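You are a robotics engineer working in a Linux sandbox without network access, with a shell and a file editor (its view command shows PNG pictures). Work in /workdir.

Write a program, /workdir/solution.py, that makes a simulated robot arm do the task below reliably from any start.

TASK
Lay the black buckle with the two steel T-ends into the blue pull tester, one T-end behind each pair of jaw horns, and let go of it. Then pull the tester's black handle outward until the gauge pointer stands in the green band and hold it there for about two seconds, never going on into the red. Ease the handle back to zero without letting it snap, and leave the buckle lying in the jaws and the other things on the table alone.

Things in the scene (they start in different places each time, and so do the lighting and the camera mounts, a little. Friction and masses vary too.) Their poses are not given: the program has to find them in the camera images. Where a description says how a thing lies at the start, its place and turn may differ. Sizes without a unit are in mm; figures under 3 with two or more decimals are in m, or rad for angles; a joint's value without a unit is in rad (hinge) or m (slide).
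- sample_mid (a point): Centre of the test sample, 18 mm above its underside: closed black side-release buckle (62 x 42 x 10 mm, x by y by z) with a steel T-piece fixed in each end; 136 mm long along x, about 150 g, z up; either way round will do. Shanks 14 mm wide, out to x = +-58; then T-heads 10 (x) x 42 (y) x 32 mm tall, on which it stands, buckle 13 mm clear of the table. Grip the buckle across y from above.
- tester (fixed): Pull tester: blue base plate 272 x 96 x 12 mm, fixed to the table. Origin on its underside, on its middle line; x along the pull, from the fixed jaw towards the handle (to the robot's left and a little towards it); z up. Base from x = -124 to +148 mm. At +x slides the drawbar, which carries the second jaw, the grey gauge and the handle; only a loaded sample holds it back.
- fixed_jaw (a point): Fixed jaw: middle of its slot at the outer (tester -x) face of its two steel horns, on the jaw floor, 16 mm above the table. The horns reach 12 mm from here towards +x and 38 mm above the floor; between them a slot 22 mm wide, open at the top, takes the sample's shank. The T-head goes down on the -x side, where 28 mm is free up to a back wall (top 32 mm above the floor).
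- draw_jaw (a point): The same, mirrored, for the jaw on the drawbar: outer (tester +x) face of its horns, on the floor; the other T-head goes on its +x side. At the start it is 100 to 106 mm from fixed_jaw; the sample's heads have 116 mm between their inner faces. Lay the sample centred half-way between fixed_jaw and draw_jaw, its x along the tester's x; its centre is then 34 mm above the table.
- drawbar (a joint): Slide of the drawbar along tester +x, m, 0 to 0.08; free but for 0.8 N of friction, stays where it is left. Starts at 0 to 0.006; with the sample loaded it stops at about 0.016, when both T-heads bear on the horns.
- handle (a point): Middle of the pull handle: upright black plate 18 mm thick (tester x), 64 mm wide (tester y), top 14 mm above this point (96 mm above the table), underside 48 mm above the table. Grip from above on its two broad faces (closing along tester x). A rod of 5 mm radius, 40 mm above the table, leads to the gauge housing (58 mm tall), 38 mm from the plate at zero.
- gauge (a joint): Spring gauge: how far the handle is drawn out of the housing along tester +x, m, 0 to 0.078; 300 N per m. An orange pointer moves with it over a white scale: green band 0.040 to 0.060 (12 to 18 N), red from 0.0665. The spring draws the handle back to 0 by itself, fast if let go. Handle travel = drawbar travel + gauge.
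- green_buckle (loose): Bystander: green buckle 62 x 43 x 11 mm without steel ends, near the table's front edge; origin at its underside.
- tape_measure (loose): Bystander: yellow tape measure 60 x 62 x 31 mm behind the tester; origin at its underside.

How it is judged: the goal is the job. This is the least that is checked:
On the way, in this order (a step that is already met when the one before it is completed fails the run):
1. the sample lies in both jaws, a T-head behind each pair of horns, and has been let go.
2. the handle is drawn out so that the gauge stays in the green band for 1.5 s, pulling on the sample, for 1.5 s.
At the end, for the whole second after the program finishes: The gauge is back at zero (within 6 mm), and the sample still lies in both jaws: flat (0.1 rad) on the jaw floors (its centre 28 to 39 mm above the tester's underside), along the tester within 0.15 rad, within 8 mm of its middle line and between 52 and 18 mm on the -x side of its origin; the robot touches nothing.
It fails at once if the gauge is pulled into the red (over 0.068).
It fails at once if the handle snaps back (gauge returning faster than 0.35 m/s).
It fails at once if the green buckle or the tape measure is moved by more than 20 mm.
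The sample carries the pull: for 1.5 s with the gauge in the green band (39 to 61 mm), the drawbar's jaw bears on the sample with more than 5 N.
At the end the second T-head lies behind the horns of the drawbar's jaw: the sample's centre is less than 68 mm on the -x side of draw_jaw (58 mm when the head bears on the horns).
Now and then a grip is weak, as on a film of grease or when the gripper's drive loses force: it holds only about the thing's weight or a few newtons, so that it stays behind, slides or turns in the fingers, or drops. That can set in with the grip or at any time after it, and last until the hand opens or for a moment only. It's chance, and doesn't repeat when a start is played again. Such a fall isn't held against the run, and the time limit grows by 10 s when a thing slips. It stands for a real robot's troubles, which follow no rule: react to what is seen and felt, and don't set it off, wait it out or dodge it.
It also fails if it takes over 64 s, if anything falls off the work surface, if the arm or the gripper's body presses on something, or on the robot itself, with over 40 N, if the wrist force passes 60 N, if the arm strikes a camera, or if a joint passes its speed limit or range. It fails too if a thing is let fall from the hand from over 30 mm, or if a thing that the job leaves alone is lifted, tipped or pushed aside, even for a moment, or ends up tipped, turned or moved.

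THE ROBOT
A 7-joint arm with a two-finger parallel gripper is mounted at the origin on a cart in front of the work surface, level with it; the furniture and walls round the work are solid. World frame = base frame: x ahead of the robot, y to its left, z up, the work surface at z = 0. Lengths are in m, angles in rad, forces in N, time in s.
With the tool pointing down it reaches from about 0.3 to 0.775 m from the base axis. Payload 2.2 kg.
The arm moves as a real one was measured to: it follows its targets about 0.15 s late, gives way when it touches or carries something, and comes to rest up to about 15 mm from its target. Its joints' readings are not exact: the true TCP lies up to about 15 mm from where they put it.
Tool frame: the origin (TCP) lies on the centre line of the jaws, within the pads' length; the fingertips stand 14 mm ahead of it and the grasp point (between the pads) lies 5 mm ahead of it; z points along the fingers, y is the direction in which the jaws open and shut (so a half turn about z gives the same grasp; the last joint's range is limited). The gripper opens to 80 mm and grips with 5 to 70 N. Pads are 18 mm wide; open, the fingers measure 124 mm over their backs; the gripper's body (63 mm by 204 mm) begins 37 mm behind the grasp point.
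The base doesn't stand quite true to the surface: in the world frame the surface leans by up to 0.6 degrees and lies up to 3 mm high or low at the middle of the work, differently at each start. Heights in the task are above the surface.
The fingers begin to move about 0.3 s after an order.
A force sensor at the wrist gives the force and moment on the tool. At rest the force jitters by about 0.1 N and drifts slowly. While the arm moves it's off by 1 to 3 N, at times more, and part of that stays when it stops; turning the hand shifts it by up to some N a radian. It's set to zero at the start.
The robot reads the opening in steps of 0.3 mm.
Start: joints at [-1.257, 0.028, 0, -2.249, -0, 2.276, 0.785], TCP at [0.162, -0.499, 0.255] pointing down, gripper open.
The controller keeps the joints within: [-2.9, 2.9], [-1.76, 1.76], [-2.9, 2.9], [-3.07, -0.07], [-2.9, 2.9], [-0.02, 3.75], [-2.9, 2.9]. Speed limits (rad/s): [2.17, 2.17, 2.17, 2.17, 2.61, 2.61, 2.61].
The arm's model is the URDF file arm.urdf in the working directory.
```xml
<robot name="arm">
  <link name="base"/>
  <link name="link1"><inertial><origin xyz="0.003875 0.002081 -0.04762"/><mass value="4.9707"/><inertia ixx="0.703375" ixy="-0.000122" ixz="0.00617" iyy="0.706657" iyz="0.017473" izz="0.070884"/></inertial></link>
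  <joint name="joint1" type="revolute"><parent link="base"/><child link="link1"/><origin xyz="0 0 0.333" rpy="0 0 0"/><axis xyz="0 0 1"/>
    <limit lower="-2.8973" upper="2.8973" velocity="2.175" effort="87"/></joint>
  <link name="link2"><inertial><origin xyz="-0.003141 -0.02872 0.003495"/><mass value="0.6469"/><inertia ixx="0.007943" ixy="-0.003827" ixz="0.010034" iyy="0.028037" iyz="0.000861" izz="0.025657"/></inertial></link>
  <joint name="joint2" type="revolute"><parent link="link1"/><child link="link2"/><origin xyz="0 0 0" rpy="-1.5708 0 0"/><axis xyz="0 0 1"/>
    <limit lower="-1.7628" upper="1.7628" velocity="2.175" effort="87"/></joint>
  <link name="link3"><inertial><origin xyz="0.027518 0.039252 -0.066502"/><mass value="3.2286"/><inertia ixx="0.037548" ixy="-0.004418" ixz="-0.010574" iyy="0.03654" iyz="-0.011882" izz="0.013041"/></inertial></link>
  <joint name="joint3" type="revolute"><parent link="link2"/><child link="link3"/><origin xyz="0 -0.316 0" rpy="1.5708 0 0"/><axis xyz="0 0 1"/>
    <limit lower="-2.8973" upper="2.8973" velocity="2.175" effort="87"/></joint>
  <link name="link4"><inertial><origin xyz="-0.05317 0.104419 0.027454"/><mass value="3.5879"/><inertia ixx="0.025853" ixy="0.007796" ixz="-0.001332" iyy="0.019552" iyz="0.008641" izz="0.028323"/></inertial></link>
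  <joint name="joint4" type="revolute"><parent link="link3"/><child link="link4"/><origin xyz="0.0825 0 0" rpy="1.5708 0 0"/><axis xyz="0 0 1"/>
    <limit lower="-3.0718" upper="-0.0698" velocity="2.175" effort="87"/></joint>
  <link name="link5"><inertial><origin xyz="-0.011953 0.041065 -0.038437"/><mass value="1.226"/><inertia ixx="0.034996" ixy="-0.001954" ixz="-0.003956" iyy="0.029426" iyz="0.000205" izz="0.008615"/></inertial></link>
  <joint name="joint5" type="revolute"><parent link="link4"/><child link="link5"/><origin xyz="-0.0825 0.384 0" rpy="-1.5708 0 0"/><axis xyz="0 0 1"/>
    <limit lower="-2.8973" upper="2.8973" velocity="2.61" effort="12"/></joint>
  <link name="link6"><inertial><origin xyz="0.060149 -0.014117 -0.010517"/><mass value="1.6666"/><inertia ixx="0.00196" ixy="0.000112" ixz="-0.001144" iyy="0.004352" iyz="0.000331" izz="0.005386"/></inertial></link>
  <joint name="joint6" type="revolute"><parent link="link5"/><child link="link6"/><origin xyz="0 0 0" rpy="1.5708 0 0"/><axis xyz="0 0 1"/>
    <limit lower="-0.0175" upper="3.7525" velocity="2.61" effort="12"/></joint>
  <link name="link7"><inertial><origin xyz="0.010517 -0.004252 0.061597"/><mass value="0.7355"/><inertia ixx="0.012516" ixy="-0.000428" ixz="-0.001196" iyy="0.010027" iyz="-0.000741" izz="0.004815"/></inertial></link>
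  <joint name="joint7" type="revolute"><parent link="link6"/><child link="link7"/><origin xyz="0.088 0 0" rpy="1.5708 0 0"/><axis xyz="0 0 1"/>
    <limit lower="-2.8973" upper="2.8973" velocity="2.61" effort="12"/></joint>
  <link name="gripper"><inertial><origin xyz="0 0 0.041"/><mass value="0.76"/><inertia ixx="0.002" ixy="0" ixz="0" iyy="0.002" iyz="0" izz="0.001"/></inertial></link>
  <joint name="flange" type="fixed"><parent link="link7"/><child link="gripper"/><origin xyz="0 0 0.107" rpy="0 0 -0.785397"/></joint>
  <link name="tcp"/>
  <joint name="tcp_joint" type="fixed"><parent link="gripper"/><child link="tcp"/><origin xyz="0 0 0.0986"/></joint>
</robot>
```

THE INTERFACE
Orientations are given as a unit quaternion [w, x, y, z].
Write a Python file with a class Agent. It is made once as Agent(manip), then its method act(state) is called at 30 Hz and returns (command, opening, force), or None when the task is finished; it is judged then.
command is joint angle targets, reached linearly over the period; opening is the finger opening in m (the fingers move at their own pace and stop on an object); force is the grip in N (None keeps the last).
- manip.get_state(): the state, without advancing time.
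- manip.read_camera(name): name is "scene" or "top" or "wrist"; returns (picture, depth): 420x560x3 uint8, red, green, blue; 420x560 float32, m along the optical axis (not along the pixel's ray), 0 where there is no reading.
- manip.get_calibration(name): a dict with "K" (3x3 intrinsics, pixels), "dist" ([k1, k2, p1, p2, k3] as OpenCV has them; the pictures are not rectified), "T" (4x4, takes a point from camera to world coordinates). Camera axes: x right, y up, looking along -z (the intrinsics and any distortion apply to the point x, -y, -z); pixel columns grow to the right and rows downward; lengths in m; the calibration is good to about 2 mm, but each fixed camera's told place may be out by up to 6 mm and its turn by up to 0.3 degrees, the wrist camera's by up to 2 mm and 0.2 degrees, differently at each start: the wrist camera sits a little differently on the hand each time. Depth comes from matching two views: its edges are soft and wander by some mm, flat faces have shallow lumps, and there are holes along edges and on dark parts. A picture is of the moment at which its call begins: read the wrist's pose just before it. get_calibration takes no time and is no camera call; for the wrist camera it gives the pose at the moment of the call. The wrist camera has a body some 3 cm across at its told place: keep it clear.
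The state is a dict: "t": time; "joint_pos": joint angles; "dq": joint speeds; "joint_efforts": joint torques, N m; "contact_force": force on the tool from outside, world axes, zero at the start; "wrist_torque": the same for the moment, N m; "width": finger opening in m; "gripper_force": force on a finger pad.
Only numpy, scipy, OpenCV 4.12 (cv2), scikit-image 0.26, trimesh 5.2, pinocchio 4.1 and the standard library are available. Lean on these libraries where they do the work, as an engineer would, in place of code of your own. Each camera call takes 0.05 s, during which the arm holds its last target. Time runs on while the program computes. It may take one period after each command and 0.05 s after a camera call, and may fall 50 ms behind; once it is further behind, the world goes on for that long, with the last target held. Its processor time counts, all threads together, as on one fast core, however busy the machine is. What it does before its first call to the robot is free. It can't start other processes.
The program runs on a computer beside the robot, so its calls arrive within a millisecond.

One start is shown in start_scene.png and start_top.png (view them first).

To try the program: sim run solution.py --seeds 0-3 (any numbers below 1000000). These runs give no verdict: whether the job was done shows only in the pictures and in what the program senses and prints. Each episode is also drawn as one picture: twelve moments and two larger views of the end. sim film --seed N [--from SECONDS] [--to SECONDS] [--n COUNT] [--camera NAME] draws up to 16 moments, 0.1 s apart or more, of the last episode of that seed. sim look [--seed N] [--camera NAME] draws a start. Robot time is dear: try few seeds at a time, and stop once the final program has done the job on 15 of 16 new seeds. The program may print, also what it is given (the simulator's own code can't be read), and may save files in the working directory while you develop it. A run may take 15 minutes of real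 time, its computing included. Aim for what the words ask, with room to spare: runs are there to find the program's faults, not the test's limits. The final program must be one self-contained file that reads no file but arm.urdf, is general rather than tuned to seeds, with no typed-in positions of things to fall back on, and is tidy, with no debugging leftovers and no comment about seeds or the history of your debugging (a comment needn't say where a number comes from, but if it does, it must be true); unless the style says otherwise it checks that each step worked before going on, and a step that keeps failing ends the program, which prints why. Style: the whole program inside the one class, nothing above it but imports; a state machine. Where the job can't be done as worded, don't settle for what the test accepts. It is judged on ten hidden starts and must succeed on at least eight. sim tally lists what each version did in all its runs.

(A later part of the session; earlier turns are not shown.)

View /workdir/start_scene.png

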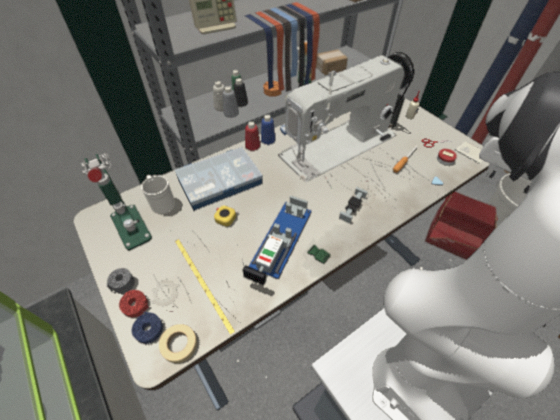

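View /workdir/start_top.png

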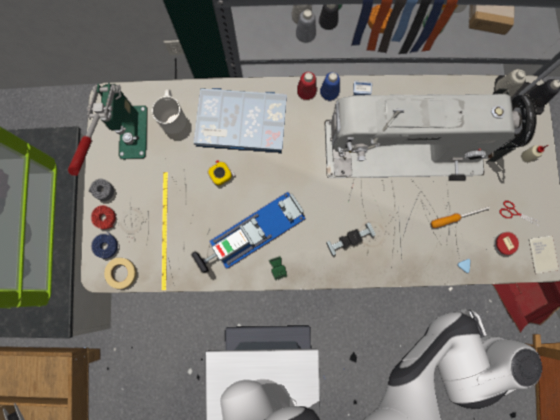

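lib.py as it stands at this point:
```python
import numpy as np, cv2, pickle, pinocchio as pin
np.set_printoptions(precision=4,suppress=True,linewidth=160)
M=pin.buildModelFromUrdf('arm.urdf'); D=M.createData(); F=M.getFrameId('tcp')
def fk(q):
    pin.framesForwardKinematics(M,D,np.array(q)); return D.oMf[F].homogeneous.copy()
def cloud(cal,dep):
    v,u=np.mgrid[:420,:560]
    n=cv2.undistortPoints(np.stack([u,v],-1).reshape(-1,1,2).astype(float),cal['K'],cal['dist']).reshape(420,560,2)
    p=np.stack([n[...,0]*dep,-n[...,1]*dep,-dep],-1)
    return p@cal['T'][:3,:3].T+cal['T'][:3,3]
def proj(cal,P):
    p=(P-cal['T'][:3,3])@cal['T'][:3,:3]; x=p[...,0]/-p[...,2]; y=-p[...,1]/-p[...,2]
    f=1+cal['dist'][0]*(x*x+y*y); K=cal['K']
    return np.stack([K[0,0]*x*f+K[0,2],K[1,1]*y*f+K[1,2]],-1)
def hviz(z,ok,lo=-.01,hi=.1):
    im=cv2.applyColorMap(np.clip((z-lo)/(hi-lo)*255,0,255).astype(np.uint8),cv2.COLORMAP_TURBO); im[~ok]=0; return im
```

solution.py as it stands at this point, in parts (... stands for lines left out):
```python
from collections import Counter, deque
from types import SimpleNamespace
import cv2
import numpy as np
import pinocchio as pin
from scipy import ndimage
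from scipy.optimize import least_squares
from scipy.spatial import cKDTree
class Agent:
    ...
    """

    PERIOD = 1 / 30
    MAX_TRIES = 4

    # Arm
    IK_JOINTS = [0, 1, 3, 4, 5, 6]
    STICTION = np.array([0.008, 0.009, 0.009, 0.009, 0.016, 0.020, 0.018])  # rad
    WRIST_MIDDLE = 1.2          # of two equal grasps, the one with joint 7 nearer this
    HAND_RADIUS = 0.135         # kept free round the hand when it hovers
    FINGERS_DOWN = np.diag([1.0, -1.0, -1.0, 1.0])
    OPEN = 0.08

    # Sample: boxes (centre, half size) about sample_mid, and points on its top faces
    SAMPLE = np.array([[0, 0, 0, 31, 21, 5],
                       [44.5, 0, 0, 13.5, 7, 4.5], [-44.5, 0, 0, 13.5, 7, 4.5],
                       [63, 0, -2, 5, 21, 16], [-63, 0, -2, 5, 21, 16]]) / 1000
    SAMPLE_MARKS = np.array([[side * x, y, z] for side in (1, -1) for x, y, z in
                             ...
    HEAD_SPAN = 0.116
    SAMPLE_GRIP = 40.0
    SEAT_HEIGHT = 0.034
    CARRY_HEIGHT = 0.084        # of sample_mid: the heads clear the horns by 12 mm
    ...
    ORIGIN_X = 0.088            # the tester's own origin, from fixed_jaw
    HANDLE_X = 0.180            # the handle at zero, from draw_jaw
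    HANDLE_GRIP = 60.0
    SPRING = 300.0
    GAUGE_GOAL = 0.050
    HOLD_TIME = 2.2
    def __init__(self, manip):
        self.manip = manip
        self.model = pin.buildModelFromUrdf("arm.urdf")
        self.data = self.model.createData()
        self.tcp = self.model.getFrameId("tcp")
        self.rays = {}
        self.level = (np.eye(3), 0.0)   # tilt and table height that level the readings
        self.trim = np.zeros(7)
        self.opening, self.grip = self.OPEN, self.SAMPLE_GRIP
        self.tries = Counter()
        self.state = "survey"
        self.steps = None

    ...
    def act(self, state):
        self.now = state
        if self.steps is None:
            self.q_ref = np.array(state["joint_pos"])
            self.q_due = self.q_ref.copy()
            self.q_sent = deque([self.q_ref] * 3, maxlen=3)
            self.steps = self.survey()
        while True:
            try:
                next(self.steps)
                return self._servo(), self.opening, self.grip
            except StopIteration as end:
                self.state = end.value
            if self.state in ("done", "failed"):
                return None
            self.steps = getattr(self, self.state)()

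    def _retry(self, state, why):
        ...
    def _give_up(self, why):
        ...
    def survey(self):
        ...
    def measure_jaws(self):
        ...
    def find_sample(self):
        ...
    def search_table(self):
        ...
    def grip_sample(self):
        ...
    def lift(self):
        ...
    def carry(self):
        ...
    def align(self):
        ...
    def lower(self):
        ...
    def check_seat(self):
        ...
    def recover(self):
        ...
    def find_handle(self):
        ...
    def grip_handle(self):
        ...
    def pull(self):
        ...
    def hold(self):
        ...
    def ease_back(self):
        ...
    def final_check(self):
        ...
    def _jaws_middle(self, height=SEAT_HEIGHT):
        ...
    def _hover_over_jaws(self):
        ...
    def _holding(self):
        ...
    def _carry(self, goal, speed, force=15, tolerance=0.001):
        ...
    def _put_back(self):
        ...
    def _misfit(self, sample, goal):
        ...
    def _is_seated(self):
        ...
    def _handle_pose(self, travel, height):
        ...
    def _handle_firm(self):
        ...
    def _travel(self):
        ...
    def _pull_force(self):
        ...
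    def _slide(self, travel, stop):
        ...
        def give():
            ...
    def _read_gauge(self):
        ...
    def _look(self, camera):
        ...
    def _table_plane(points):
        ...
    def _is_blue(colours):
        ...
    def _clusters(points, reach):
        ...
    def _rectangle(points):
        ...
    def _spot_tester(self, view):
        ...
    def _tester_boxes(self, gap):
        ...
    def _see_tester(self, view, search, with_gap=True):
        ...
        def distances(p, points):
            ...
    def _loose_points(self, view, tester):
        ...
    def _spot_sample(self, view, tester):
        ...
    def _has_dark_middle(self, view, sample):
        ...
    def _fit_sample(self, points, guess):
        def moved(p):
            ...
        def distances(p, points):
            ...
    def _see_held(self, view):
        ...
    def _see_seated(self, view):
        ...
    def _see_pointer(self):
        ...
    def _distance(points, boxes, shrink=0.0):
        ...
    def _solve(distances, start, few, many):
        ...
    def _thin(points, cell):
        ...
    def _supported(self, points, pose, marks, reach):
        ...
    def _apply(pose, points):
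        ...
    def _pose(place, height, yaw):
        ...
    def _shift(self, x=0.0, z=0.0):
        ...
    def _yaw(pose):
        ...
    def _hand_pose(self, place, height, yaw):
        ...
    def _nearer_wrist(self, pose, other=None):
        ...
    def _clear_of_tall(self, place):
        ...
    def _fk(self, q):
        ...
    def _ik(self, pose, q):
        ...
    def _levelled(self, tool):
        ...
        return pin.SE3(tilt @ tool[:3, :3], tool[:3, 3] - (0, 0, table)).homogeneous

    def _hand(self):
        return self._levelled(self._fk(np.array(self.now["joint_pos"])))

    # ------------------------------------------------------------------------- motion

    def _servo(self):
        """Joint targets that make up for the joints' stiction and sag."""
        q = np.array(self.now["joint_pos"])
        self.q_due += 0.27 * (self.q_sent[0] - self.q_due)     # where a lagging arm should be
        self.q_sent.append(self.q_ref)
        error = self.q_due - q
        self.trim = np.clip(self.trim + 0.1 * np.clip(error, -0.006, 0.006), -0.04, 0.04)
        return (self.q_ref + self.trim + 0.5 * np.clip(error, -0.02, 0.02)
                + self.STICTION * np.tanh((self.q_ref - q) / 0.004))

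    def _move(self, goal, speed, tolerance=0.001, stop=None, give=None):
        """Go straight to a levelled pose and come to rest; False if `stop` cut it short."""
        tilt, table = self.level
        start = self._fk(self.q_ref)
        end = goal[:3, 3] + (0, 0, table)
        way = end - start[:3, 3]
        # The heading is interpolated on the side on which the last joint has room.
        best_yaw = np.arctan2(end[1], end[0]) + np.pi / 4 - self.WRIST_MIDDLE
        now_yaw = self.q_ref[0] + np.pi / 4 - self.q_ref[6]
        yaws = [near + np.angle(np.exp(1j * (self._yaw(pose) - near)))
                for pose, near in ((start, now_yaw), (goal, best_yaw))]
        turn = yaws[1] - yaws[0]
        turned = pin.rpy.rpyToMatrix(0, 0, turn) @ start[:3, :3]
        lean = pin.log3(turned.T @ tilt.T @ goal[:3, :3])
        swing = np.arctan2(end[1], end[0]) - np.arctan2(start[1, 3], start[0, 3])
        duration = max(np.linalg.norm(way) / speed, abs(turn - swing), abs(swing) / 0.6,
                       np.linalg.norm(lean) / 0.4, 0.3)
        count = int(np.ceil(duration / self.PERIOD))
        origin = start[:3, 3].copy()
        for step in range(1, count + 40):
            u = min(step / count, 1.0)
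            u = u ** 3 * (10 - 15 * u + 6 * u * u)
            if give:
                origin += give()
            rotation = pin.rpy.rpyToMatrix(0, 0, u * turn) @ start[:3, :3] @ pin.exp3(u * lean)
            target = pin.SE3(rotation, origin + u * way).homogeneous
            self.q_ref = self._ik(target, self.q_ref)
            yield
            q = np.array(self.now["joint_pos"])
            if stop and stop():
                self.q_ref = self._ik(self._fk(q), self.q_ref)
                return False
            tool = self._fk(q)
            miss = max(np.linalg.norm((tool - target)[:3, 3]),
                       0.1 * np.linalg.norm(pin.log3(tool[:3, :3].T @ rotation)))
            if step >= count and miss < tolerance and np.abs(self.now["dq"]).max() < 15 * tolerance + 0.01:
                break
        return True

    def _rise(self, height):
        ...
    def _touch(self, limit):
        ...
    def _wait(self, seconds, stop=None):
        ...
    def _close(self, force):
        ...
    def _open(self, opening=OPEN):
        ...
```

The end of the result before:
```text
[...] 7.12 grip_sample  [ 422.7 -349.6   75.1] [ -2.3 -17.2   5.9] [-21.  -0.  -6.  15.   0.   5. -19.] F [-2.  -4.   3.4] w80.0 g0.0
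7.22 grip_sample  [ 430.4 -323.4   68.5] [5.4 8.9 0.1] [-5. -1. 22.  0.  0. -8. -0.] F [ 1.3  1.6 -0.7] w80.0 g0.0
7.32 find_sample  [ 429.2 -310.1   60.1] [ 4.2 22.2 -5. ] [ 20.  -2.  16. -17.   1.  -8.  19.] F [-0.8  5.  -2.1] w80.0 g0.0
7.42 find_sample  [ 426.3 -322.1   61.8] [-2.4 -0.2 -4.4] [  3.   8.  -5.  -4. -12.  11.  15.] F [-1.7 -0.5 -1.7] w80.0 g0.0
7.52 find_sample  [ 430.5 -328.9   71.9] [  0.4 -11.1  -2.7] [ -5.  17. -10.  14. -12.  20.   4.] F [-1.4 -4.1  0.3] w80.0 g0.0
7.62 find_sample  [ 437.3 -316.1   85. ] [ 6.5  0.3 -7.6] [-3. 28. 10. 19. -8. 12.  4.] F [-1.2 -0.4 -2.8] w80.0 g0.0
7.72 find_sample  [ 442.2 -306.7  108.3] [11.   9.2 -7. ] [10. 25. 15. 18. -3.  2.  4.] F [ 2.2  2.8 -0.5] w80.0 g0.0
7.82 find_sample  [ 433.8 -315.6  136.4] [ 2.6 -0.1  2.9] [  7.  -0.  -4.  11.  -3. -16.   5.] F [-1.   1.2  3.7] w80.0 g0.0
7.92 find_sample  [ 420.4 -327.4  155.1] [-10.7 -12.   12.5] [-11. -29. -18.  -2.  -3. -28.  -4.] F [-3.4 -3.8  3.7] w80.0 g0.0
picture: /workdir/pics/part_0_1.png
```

```bash
cd /workdir; cat > id.py <<'E'
from lib import *
import glob
from scipy.signal import savgol_filter
def load(k):
    if k==0:
        log,_=pickle.load(open('p1.pkl','rb')); c=np.array([l[1]+l[2] for l in log])
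    else:
        log,_=pickle.load(open(sorted(glob.glob('logs/*'))[k-1],'rb')); c=np.array([l[5][0] for l in log])
    g=lambda n:np.array([l[0][n] for l in log])
    return g('t'),g('joint_pos'),g('dq'),g('joint_efforts'),c
def cmdfine(t,c,tf):
    tt=np.c_[t,t+1/30-1e-6].ravel(); cc=np.stack([np.r_[c[:1],c[:-1]],c],1).reshape(-1,7)
    return np.stack([np.interp(tf,tt,cc[:,j]) for j in range(7)],1)
if __name__=='__main__':
  rows=[]
  for k in (0,1):
    t,q,dq,tau,c=load(k); ddq=np.gradient(dq,t,axis=0)
    G=np.array([pin.computeGeneralizedGravity(M,D,x).copy() for x in q]); I=np.array([pin.rnea(M,D,*x).copy() for x in zip(q,dq,ddq)])-G
    rows.append((t,q,dq,tau,c,G,I,ddq))
  from scipy.signal import lfilter
  for j in range(7):
    res=[]
    for d in np.arange(0,.12,.01):
     for tc in (.001,.02,.04,.06,.08):
      A=[];b=[]
      for t,q,dq,tau,c,G,I,ddq in rows:
        tf=np.arange(0,t[-1],.002); cf=cmdfine(t,c,tf-d)[:,j]; a=1-np.exp(-.002/tc); cf=lfilter([a],[1,a-1],cf-cf[0])+cf[0]
        e=np.interp(t,tf,cf)-q[:,j]; m=abs(dq[:,j])>.015
        A.append(np.c_[dq[:,j],np.sign(dq[:,j]),np.ones(len(t)),I[:,j],ddq[:,j]][m]); b.append(e[m])
      A=np.vstack(A);b=np.concatenate(b); x=np.linalg.lstsq(A,b,rcond=None)[0]; res.append((np.std(A@x-b),d,tc,x))
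    res.sort(key=lambda r:r[0]); print(j+1,res[0],res[3][:3])
    A=np.vstack([np.c_[cmdfine(t,c,t-res[0][1]-res[0][2])[:,j]-q[:,j],dq[:,j],np.ones(len(t)),np.sign(dq[:,j])*(abs(dq[:,j])>.015)] for t,q,dq,tau,c,G,I,ddq in rows]); b=np.concatenate([(r[3]-r[5])[:,j] for r in rows]); x=np.linalg.lstsq(A,b,rcond=None)[0]; print('    tau',x,np.std(A@x-b),np.std(b))
E
python3 id.py
```

```text
1 (np.float64(0.0032033891386096342), np.float64(0.05), 0.08, array([ 0.028 ,  0.0068, -0.0002,  0.0009,  0.0019])) (np.float64(0.003286683897134386), np.float64(0.03), 0.08)
    tau [199.6997  -7.5848  -0.3404  -1.191 ] 3.6708352214303495 4.046474403080528
2 (np.float64(0.00579967537965799), np.float64(0.04), 0.08, array([ 0.0702,  0.0108, -0.0115,  0.0024,  0.0035])) (np.float64(0.0058439181476439995), np.float64(0.05), 0.08)
    tau [119.6233  -9.2549  -0.2607  -0.205 ] 1.5720540945162405 2.059456762761441
3 (np.float64(0.00729486595952213), np.float64(0.11), 0.08, array([ 0.0067,  0.0023,  0.0009, -0.0001,  0.0023])) (np.float64(0.007337679935233058), np.float64(0.08), 0.08)
    tau [56.6398 10.7076  0.3817  1.7601] 3.1322859272189087 3.966288355443688
4 (np.float64(0.008235947075300853), np.float64(0.11), 0.08, array([ 0.0187,  0.0077, -0.0039,  0.0006,  0.001 ])) (np.float64(0.008380130811570461), np.float64(0.08), 0.08)
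    tau [23.9687  0.6678  0.7611  0.8843] 1.0850500178083575 1.3841314424594944
5 (np.float64(0.005974079956667), np.float64(0.04), 0.08, array([0.0524, 0.0149, 0.0054, 0.0026, 0.0014])) (np.float64(0.006056956641053633), np.float64(0.05), 0.06)
    tau [37.4955 -2.4341  0.107   0.1696] 0.29694069765155967 0.42242154555023426
6 (np.float64(0.006078457831323819), np.float64(0.09), 0.001, array([ 0.064 ,  0.027 , -0.0044, -0.0299,  0.0038])) (np.float64(0.006161107669049282), np.float64(0.08), 0.001)
    tau [23.6368 -1.4924  0.1915  0.3173] 0.3597988918552706 0.7906748109907417
7 (np.float64(0.012141368564542437), np.float64(0.07), 0.08, array([ 0.0273,  0.0185,  0.0012, -0.7523,  0.0011])) (np.float64(0.01228263355530163), np.float64(0.07), 0.06)
    tau [ 9.3582 -0.3058  0.0011  0.3611] 0.22720924413445595 0.44840758126878716
```

```bash
cd /workdir; cat > plot.py <<'E'
import numpy as np, cv2
def plot(panels,fn='m.png',W=1800,H=230):
    out=[]; cols=[(200,0,0),(0,0,220),(0,150,0),(0,140,200),(150,0,150),(0,0,0),(120,120,120)]
    for name,t,ys in panels:
        im=np.full((H,W,3),255,np.uint8); lo=min(y.min() for y in ys); hi=max(y.max() for y in ys)+1e-9
        X=lambda x:((x-t[0])/(t[-1]-t[0])*(W-1)); Y=lambda y:(H-5-(y-lo)/(hi-lo)*(H-10))
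        for s in range(int(t[0])+1,int(t[-1])+1): cv2.line(im,(int(X(s)),0),(int(X(s)),H),(225,225,225)); cv2.putText(im,str(s),(int(X(s)),H-3),0,.35,(0,0,0))
        if lo<0<hi: cv2.line(im,(0,int(Y(0))),(W,int(Y(0))),(190,190,190))
        for y,c in zip(ys,cols): cv2.polylines(im,[np.c_[X(t),Y(y)].astype(np.int32)],False,c,1,cv2.LINE_AA)
        cv2.putText(im,'%s [%.4f, %.4f]'%(name,lo,hi),(5,14),0,.5,(0,0,0)); im[-1]=0; out.append(im)
    cv2.imwrite(fn,np.vstack(out))
E
python3 -c "
from id import *; from plot import plot
t,q,dq,tau,c=load(1); m=(t>3.8)&(t<7.4)
G=np.array([pin.computeGeneralizedGravity(M,D,x).copy() for x in q])
P=[]
for j in (0,2,3): P+=[('cmd,q %d'%(j+1),t[m],[c[m,j],q[m,j]]),('tau,100dq',t[m],[(tau-G)[m,j],20*dq[m,j],20*np.gradient(q[:,j],t)[m]])]
t,q,dq,tau,c=load(0); m=(t>0)&(t<8)
for j in (1,): P+=[('cmd-q %d, .17dq'%(j+1),t[m],[c[m,j]-q[m,j],.17*dq[m,j]])]
plot(P)"
```

View /workdir/m.png

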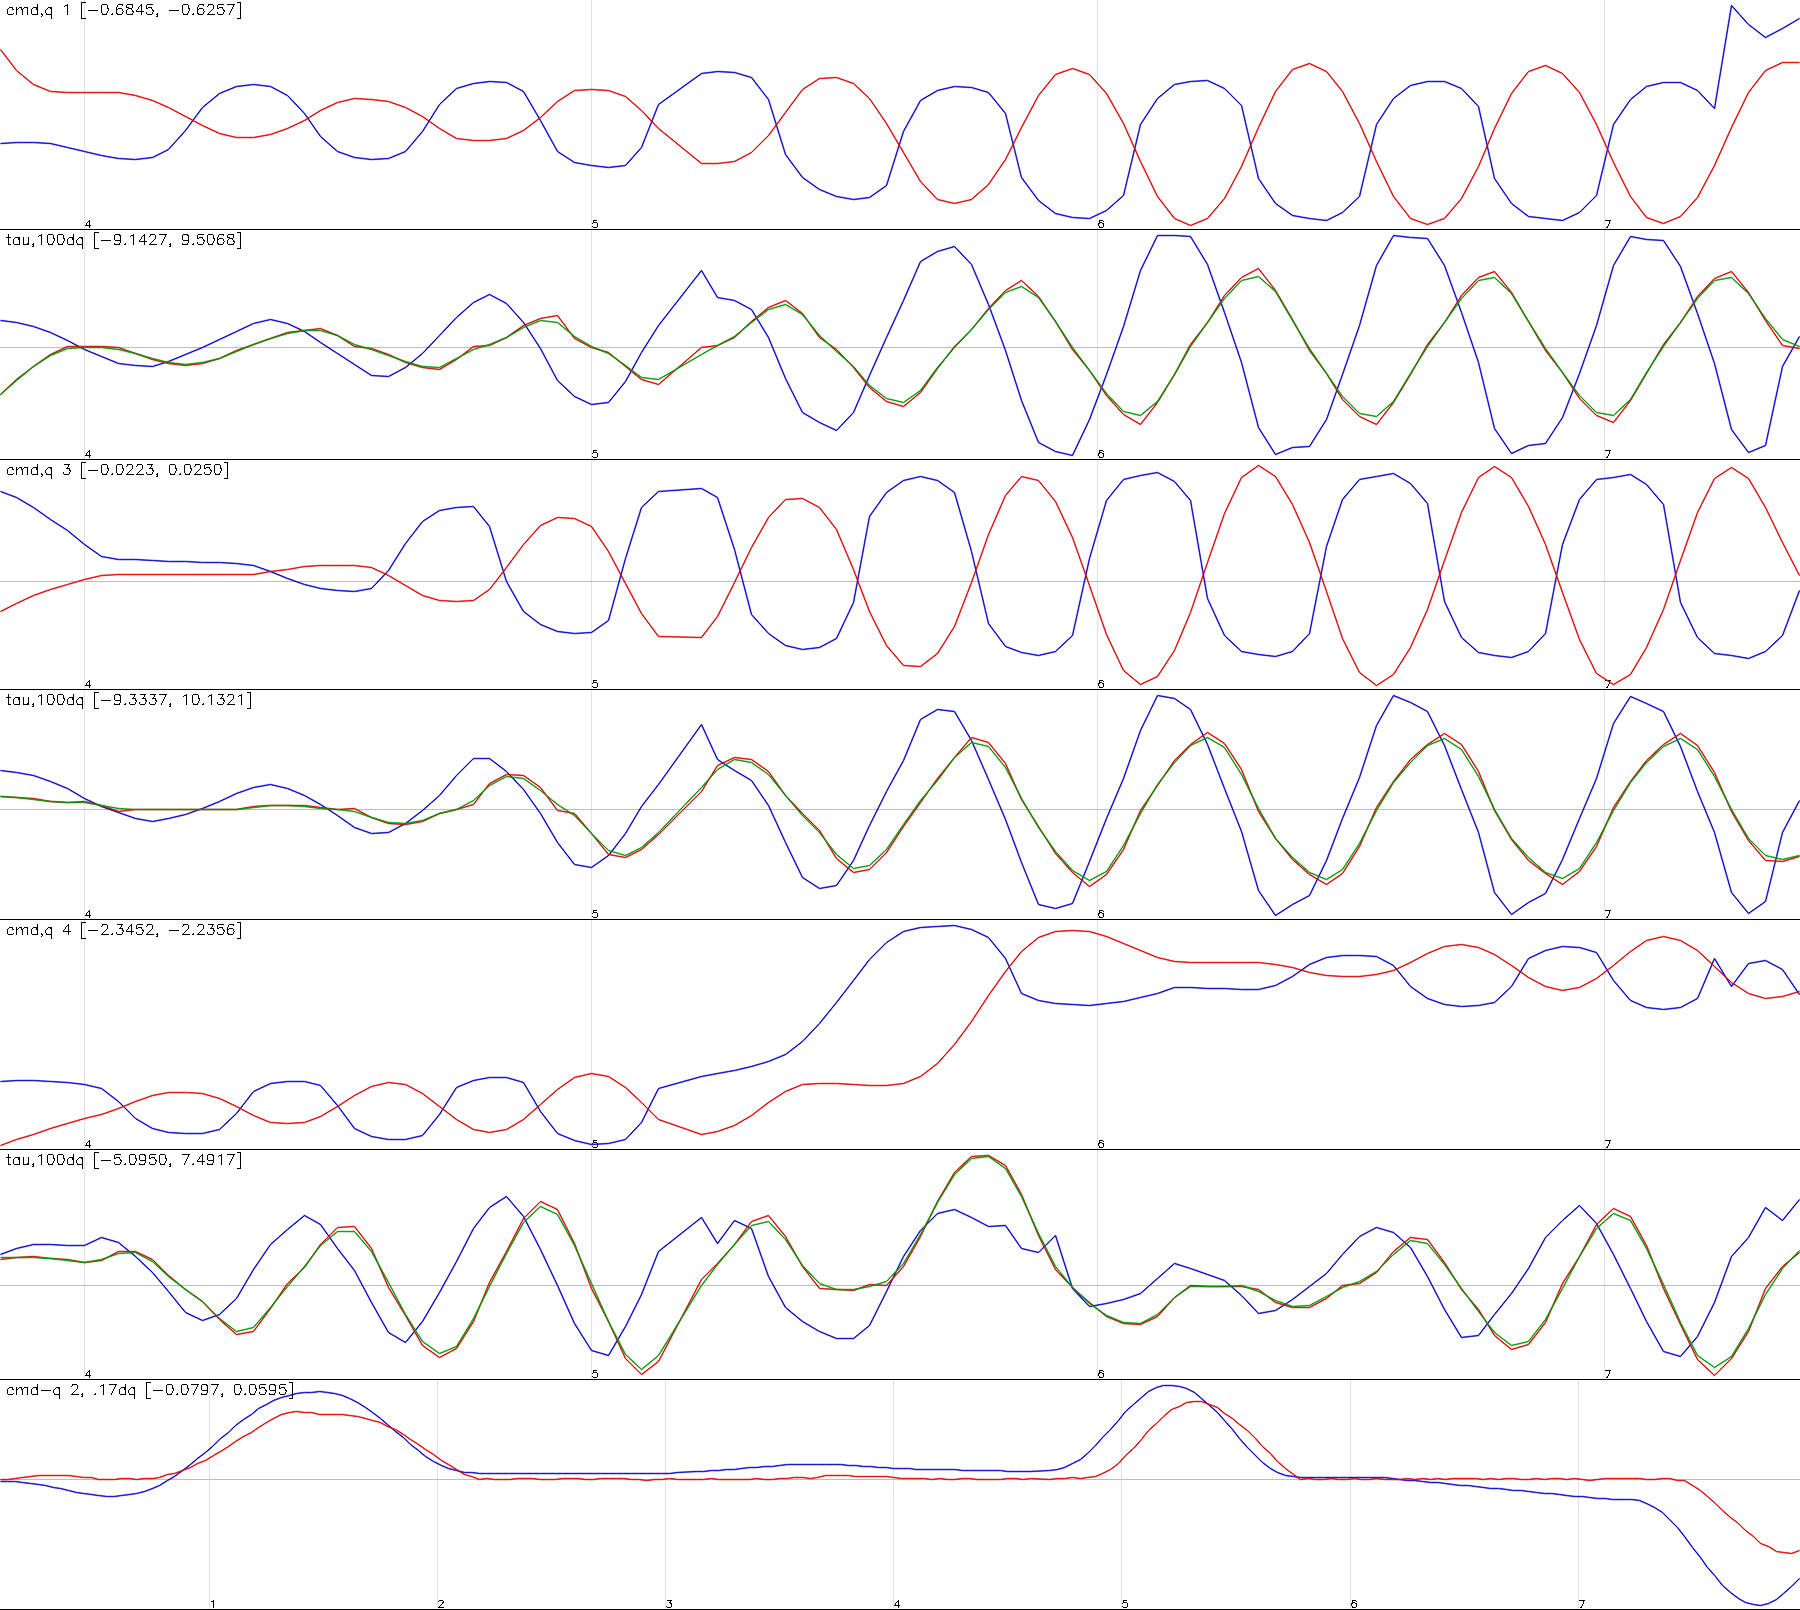

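```bash
cd /workdir; cat > id2.py <<'E'
from id import *
from scipy.optimize import least_squares
dt=1/120
data=[]
for k in (0,1):
    t,q,dq,tau,c=load(k)
    if k==1: m=t<12; t,q,dq,tau,c=t[m],q[m],dq[m],tau[m],c[m]
    tf=np.arange(0,t[-1],dt); qf=np.stack([np.interp(tf,t,q[:,j]) for j in range(7)],1)
    Ms=[]
    for x in qf: A=pin.crba(M,D,x); Ms.append(np.triu(A)+np.triu(A,1).T)
    data.append((t,q,c,tf,qf,np.array(Ms)))
def unpack(X): return np.exp(X[:,0:7]),np.exp(X[:,7:14]),np.exp(X[:,14:21]),X[:,21:28]*.01,np.exp(X[:,28:30])[:,[0,0,0,0,1,1,1]],X[:,30]*.1
def sim(X):
    Kp,Td,f,b,arm,d=unpack(X); out=[]
    for t,q0,c,tf,qf,Ms in data:
        C=np.stack([cmdfine(t,c,tf+dt-x) for x in d],1); q=np.tile(qf[0],(len(X),1)); v=0*q; I=np.eye(7); r=[]
        for i in range(len(tf)):
            r.append(q-qf[i]); Mm=Ms[i]+arm[:,:,None]*I; rhs=np.einsum('bij,bj->bi',Mm,v)+dt*Kp*(C[i]-q-b); w=v
            for it in range(3):
                w=np.linalg.solve(Mm+(dt*Kp*(Td+dt*.5+f/np.maximum(abs(w),5e-4)))[:,:,None]*I,rhs[...,None])[...,0]
            q=q+dt*(v+w)/2; v=w
        out.append(np.array(r)[::4].transpose(1,0,2).reshape(len(X),-1))
    return np.hstack(out)*1e3
x0=np.r_[np.log([400,400,400,400,60,40,20]),np.log([.07]*7),np.log([.008,.01,.008,.01,.018,.025,.022]),[.3,-1,0,-.3,0,-.4,0],np.log([.3,.05]),1.]
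def jac(x):
    R=sim(np.vstack([x,x+np.eye(len(x))*.02])); return np.vstack([((R[1:]-R[0])/.02).T,np.eye(len(x))*3])
r=least_squares(lambda x:np.r_[sim(x[None])[0],3*(x-x0)],x0,jac,max_nfev=25)
for n,v in zip('Kp Td f b arm d'.split(),unpack(r.x[None])): print(n,v[0])
print(sim(r.x[None])[0].reshape(-1,7).std(0)); np.save('arm.npy',r.x)
E
time OMP_NUM_THREADS=1 python3 id2.py
```

```text
Kp [ 1076.563    443.9201  1890.8008 16349.4006  5193.0649   961.2588 44928.2013]
Td [0.0246 0.073  0.0321 0.0774 0.0171 0.0467 0.0543]
f [0.0101 0.0124 0.0268 0.0138 0.0202 0.0262 0.0213]
b [ 0.0021 -0.0099 -0.0066 -0.0034  0.0021 -0.0058  0.0028]
arm [0.0766 0.0766 0.0766 0.0766 2.6692 2.6692 2.6692]
d 0.12416596794772874
[ 4.6809  4.9714  7.78    6.0985  1.4878  5.7147 10.2924]

real	0m21.872s
user	0m21.531s
sys	0m0.320s
```

```bash
cd /workdir; cat > id2.py <<'E'
from id import *
from scipy.optimize import least_squares
dt=1/120
def dyn(x):
    A=pin.crba(M,D,x); Mm=np.triu(A)+np.triu(A,1).T
    J=pin.computeFrameJacobian(M,D,x,F,pin.LOCAL_WORLD_ALIGNED); return Mm,J.copy(),fk(x)[:3,2]
def unpack(X): return np.exp(X[:,0:7]),np.exp(X[:,7:14]),np.exp(X[:,14:21]),X[:,21:28],np.exp(X[:,28:30])[:,[0,0,0,0,1,1,1]],X[:,30]*.1,np.exp(X[:,31:35]),X[:,35]*.1
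I=np.eye(7)
def step(P,dy,q,v,c,ext=0):
    Kq,Kd,f,b,arm,d,kx,off=P; Mm,J,z=dy
    Jl=J[:3]-off[:,None,None]*np.cross(J[3:].T,z).T; A=Jl.transpose(0,2,1)@Jl; B=J[3:].T@J[3:]
    KP=Kq[:,:,None]*I+kx[:,0,None,None]*A+kx[:,1,None,None]*B; KD=Kd[:,:,None]*I+kx[:,2,None,None]*A+kx[:,3,None,None]*B
    Mm=Mm+arm[:,:,None]*I; rhs=(Mm@v[...,None]+dt*KP@(c-q)[...,None])[...,0]+dt*(b+ext); w=v; L=Mm+dt*(KD+KP*dt*.5)
    for it in range(3): w=np.linalg.solve(L+(dt*f/np.maximum(abs(w),5e-4))[:,:,None]*I,rhs[...,None])[...,0]
    return q+dt*(v+w)/2,w
def sim(X):
    P=unpack(X); out=[]
    for t,q0,c,tf,qf,Ms in data:
        C=np.stack([cmdfine(t,c,tf+dt-x) for x in P[5]],1); q=np.tile(qf[0],(len(X),1)); v=0*q; r=[]
        for i in range(len(tf)):
            r.append(q-qf[i]); q,v=step(P,Ms[i],q,v,C[i])
        out.append(np.array(r)[::4].transpose(1,0,2).reshape(len(X),-1))
    return np.hstack(out)*1e3
if __name__=='__main__':
  data=[]
  for k in (0,1):
    t,q,dq,tau,c=load(k)
    if k==1: m=t<12; t,q,dq,tau,c=t[m],q[m],dq[m],tau[m],c[m]
    tf=np.arange(0,t[-1],dt); qf=np.stack([np.interp(tf,t,q[:,j]) for j in range(7)],1)
    data.append((t,q,c,tf,qf,[dyn(x) for x in qf]))
  x0=np.r_[np.log([40,30,50,25,35,25,10]),np.log([4,6,5,5,3,2,1]),np.log([1,1,1,1,.8,.5,.5]),np.zeros(7),np.log([.2,.05]),.7,np.log([750,15,37,2]),1]
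  def jac(x):
    R=sim(np.vstack([x,x+np.eye(len(x))*.02])); return np.vstack([((R[1:]-R[0])/.02).T,np.eye(len(x))*5])
  r=least_squares(lambda x:np.r_[sim(x[None])[0],5*(x-x0)],x0,jac,max_nfev=30)
  for n,v in zip('Kq Kd f b arm d kx off'.split(),unpack(r.x[None])): print(n,v[0])
  print(sim(r.x[None])[0].reshape(-1,7).std(0)); np.save('arm.npy',r.x)
E
time OMP_NUM_THREADS=1 python3 id2.py
```

```text
Kq [34.6176 30.1007 62.4696 21.7201 47.445  27.195  13.4933]
Kd [4.8565 6.8681 6.2774 5.3551 4.0076 2.2351 1.3245]
f [0.9024 1.088  0.857  0.8389 1.0232 1.033  0.6606]
b [ 0.1499  1.4651  0.0488 -0.6019 -0.2197 -0.0255 -0.1499]
arm [0.1135 0.1135 0.1135 0.1135 0.0214 0.0214 0.0214]
d 0.07195202467963388
kx [717.9544  19.89    31.5606   2.6746]
off 0.10376716659998111
[0.8746 1.9601 1.0069 1.9732 0.9251 2.0092 0.9034]

real	0m26.060s
user	0m25.729s
sys	0m0.284s
```

```bash
cd /workdir; python3 - <<'E'
s=open('solution.py').read()
s=s.replace('''    STICTION = np.array([0.008, 0.009, 0.009, 0.009, 0.016, 0.020, 0.018])  # rad
''','''    # The arm as fitted to recorded moves: springs and dampers in the joints and at the
    # tool, and dry friction in the joints.
    JOINT_SPRING = np.diag([36.0, 30, 56, 23, 42, 26, 12])
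    JOINT_DAMPER = np.diag([4.5, 6.5, 5.8, 5.2, 3.5, 2.1, 1.2])
    TOOL_SPRING = np.diag([730.0] * 3 + [18.0] * 3)
    TOOL_DAMPER = np.diag([33.0] * 3 + [2.4] * 3)
    FRICTION = np.array([0.9, 1.1, 0.85, 0.85, 1.0, 1.0, 0.65])
    FF, GAIN, STUCK, DAHL = 0.8, 0.1, 0.0, 0.001
''')
s=s.replace('''        self.trim = np.zeros(7)
''','''        self.trim, self.rubbing = np.zeros(7), np.zeros(7)
''')
s=s.replace('''            self.q_ref = np.array(state["joint_pos"])
            self.q_due = self.q_ref.copy()
            self.q_sent = deque([self.q_ref] * 3, maxlen=3)
''','''            self._stay_at(np.array(state["joint_pos"]))
''')
a=s.index('    def _servo'); b=s.index('    def _move')
s=s[:a]+'''    def _stay_at(self, q):
        self.q_ref = q
        self.q_past = deque([q] * 5, maxlen=5)

    def _servo(self):
        """Joint targets that make the soft arm follow the reference, four periods late."""
        self.q_past.appendleft(self.q_ref)
        ahead, q, behind, _, due = self.q_past
        speed = (ahead - behind) / (2 * self.PERIOD)
        acceleration = (ahead - 2 * q + behind) / self.PERIOD ** 2
        jacobian = pin.computeFrameJacobian(self.model, self.data, q, self.tcp, pin.LOCAL_WORLD_ALIGNED)
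        spring = self.JOINT_SPRING + jacobian.T @ self.TOOL_SPRING @ jacobian
        damper = self.JOINT_DAMPER + jacobian.T @ self.TOOL_DAMPER @ jacobian
        inertial = pin.rnea(self.model, self.data, q, speed, acceleration).copy()
        inertial -= pin.computeGeneralizedGravity(self.model, self.data, q)
        self.rubbing = np.clip(self.rubbing + (ahead - q) / self.DAHL, -1, 1)
        error = np.clip(due - self.now["joint_pos"], -0.01, 0.01)
        self.trim = np.clip(self.trim + self.GAIN * spring @ error + self.STUCK * self.FRICTION * np.clip(error / 0.003, -1, 1), -self.TRIM_LIMIT, self.TRIM_LIMIT)
        self.q_due = due
        torque = inertial + damper @ speed + self.FF * self.FRICTION * self.rubbing + self.trim
        return q + np.linalg.solve(spring, torque)

'''+s[b:]
s=s.replace("    WRIST_MIDDLE =","    TRIM_LIMIT = np.array([15.0, 15, 15, 15, 4, 4, 2])      # N m\n    WRIST_MIDDLE =")
s=s.replace("self.q_ref = self._ik(self._fk(q), self.q_ref)\n","self._stay_at(self._ik(self._fk(q), self.q_ref))\n")
open('solution.py','w').write(s)
E
cat > cl.py <<'E'
from id2 import *
import solution,sys
from multiprocessing import Pool
X0=np.load('arm.npy')
def run(arg):
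    par,seed=arg; rng=np.random.default_rng(seed); X=X0.copy()
    if seed: X[:14]+=rng.normal(0,.1,14); X[14:21]+=rng.normal(0,.2,7); X[21:28]+=rng.normal(0,1,7)*[.2,.7,.2,.5,.1,.1,.1]; X[30]+=rng.normal(0,.1)
    P=unpack(X[None]); a=solution.Agent(None); a.FF,a.GAIN,a.STUCK,a.DAHL=par
    q=np.array([[-1.257,.028,0,-2.249,0,2.276,.785]]); v=0*q; res=[]; hist=[(-1,q[0]),(0,q[0])]; t=0; cur=[]
    def prog():
        c=np.array([.52,-.05])+rng.normal(0,.03,2); s=np.array([.44,-.3])+rng.normal(0,.04,2); ys=rng.uniform(0,3)
        for p,h,y,sp,tol in [(c,.16,2.1,.28,.003),(s,.14,ys,.25,.002),(s+.008,.06,ys,.15,.003),(s+.008,.02,ys,.06,.001),(s+.008,.087,ys,.09,.01),(c,.087,2.1,.2,.002),(c+.002,.087,2.11,.05,.001),(c+.002,.063,2.11,.06,.001),(c+.002,.037,2.11,.035,.001)]:
            t0=t; cur.clear(); g=a._hand_pose(p,h,y); yield from a._move(g,sp,tol); e=np.array(cur)
            res.append((t-t0,np.linalg.norm((a._hand()-g)[:3,3])*1e3,np.linalg.norm(e[:,:2],axis=1).max()*1e3))
        return 'done'
    a.survey=prog
    while 1:
        r=a.act({'t':t,'joint_pos':q[0]+rng.normal(0,3e-5,7),'dq':v[0]+rng.normal(0,.003,7)})
        if r is None: break
        cur.append((fk(q[0])-fk(a.q_due))[:3,3]); hist.append((t+1/30,r[0])); hist=hist[-9:]; T=np.array([h[0] for h in hist]); C=np.array([h[1] for h in hist]); dy=dyn(q[0])
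        for i in range(4):
            t+=dt; c=np.array([np.interp(t-P[5][0],T,C[:,j]) for j in range(7)]); q,v=step(P,dy,q,v,c[None])
    return res
if __name__=='__main__':
  with Pool(4) as p:
    for par in eval(sys.argv[1]):
        R=np.array(p.map(run,[(par,s) for s in range(8)])); print(par,'T %.1f'%R[:,:,0].sum(1).mean()); print('  t',R[:,:,0].mean(0).round(1),'end',R[:,:,1].max(0).round(1),'dev',R[:,:,2].max(0).round(1))
E
time OMP_NUM_THREADS=1 python3 cl.py "[(0,.1,0,.001),(.6,.1,0,.001),(.8,.1,0,.001),(1,.1,0,.001),(.8,.06,0,.001),(.8,.14,0,.001),(.8,.06,.04,.001),(.8,.06,.08,.001),(.6,.08,.06,.001),(.8,.08,.04,.0003),(.8,.08,.04,.003)]"
```

```text
(0, 0.1, 0, 0.001) T 13.6
  t [2.1 1.9 1.7 1.5 0.8 2.  1.  1.5 1.1] end [3.  2.9 4.2 2.  9.8 2.  1.6 3.5 1.8] dev [14.1  9.7 13.9 10.  12.8 10.4  3.2  6.1  4.1]
(0.6, 0.1, 0, 0.001) T 12.7
  t [2.7 1.7 1.1 1.8 0.8 1.6 0.6 1.  1.4] end [3.  2.  4.8 1.8 5.7 2.  1.  1.4 1.7] dev [11.3 14.4  7.6  9.3  9.1  6.1  2.7  3.7  4.2]
(0.8, 0.1, 0, 0.001) T 13.6
  t [2.8 1.8 1.1 1.7 0.8 1.8 0.9 1.2 1.5] end [5.2 2.  4.1 1.9 3.5 2.4 1.4 6.3 1.5] dev [10.  15.1  8.4 10.6  7.9  6.5  2.9  6.   6. ]
(1, 0.1, 0, 0.001) T 15.1
  t [3.1 1.9 1.3 1.7 0.8 2.1 1.2 1.6 1.5] end [ 7.7  4.4  8.2  2.2  4.2  5.5  3.1 10.5  1.8] dev [ 8.7 12.8 10.2  8.   6.6  7.   5.   9.6  9.8]
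(0.8, 0.06, 0, 0.001) T 12.4
  t [2.7 1.9 0.8 1.7 0.8 1.8 0.7 1.2 0.9] end [5.1 3.4 3.  1.7 4.5 2.2 1.2 2.4 1. ] dev [10.3  9.4  7.5  2.9  7.8  6.2  2.1  4.3  2.1]
(0.8, 0.14, 0, 0.001) T 14.8
  t [2.5 1.9 1.3 2.  0.8 1.8 1.2 1.5 1.9] end [3.  2.  5.4 3.1 4.1 2.  2.6 7.8 2.7] dev [ 9.8 15.3  9.7 11.3  6.6  7.   3.3  7.5  7.8]
(0.8, 0.06, 0.04, 0.001) T 14.9
  t [2.3 1.9 1.  2.  0.8 2.  1.3 1.5 2.1] end [3.  2.4 3.  3.1 5.5 1.9 7.4 5.7 2.7] dev [ 9.1 13.4 10.9  4.   5.3  5.9  7.2  7.1  6.7]
(0.8, 0.06, 0.08, 0.001) T 16.2
  t [2.2 2.1 1.2 2.  0.8 2.6 1.6 1.7 2.1] end [3.  3.5 3.4 3.9 5.8 3.7 3.  4.4 3.9] dev [ 8.5 14.5 11.9  8.9  5.1  7.1  4.6  6.6 10.8]
(0.6, 0.08, 0.06, 0.001) T 16.0
  t [2.4 2.1 1.1 2.  0.8 2.3 1.6 1.7 2.1] end [3.  2.4 3.  3.5 3.9 3.2 3.2 4.4 3.4] dev [ 9.8 16.8 10.5  9.5  5.1  8.8  5.4  6.9  7.8]
(0.8, 0.08, 0.04, 0.0003) T 15.5
  t [2.4 2.  1.3 2.  0.8 1.9 1.3 1.7 2.1] end [3.  1.8 3.9 3.3 2.9 1.9 8.7 6.8 2.2] dev [ 8.7 15.3 10.7  9.8  4.6  6.7 10.5  8.6  7.6]
(0.8, 0.08, 0.04, 0.003) T 15.1
  t [2.3 2.1 1.1 1.8 0.8 1.8 1.5 1.7 2.1] end [3.  2.9 3.7 3.3 5.9 2.  3.1 3.7 3.3] dev [ 9.4 16.3 13.   8.2  6.1  7.6  5.1  6.4  7.4]

real	0m17.209s
user	0m58.969s
sys	0m0.374s
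```

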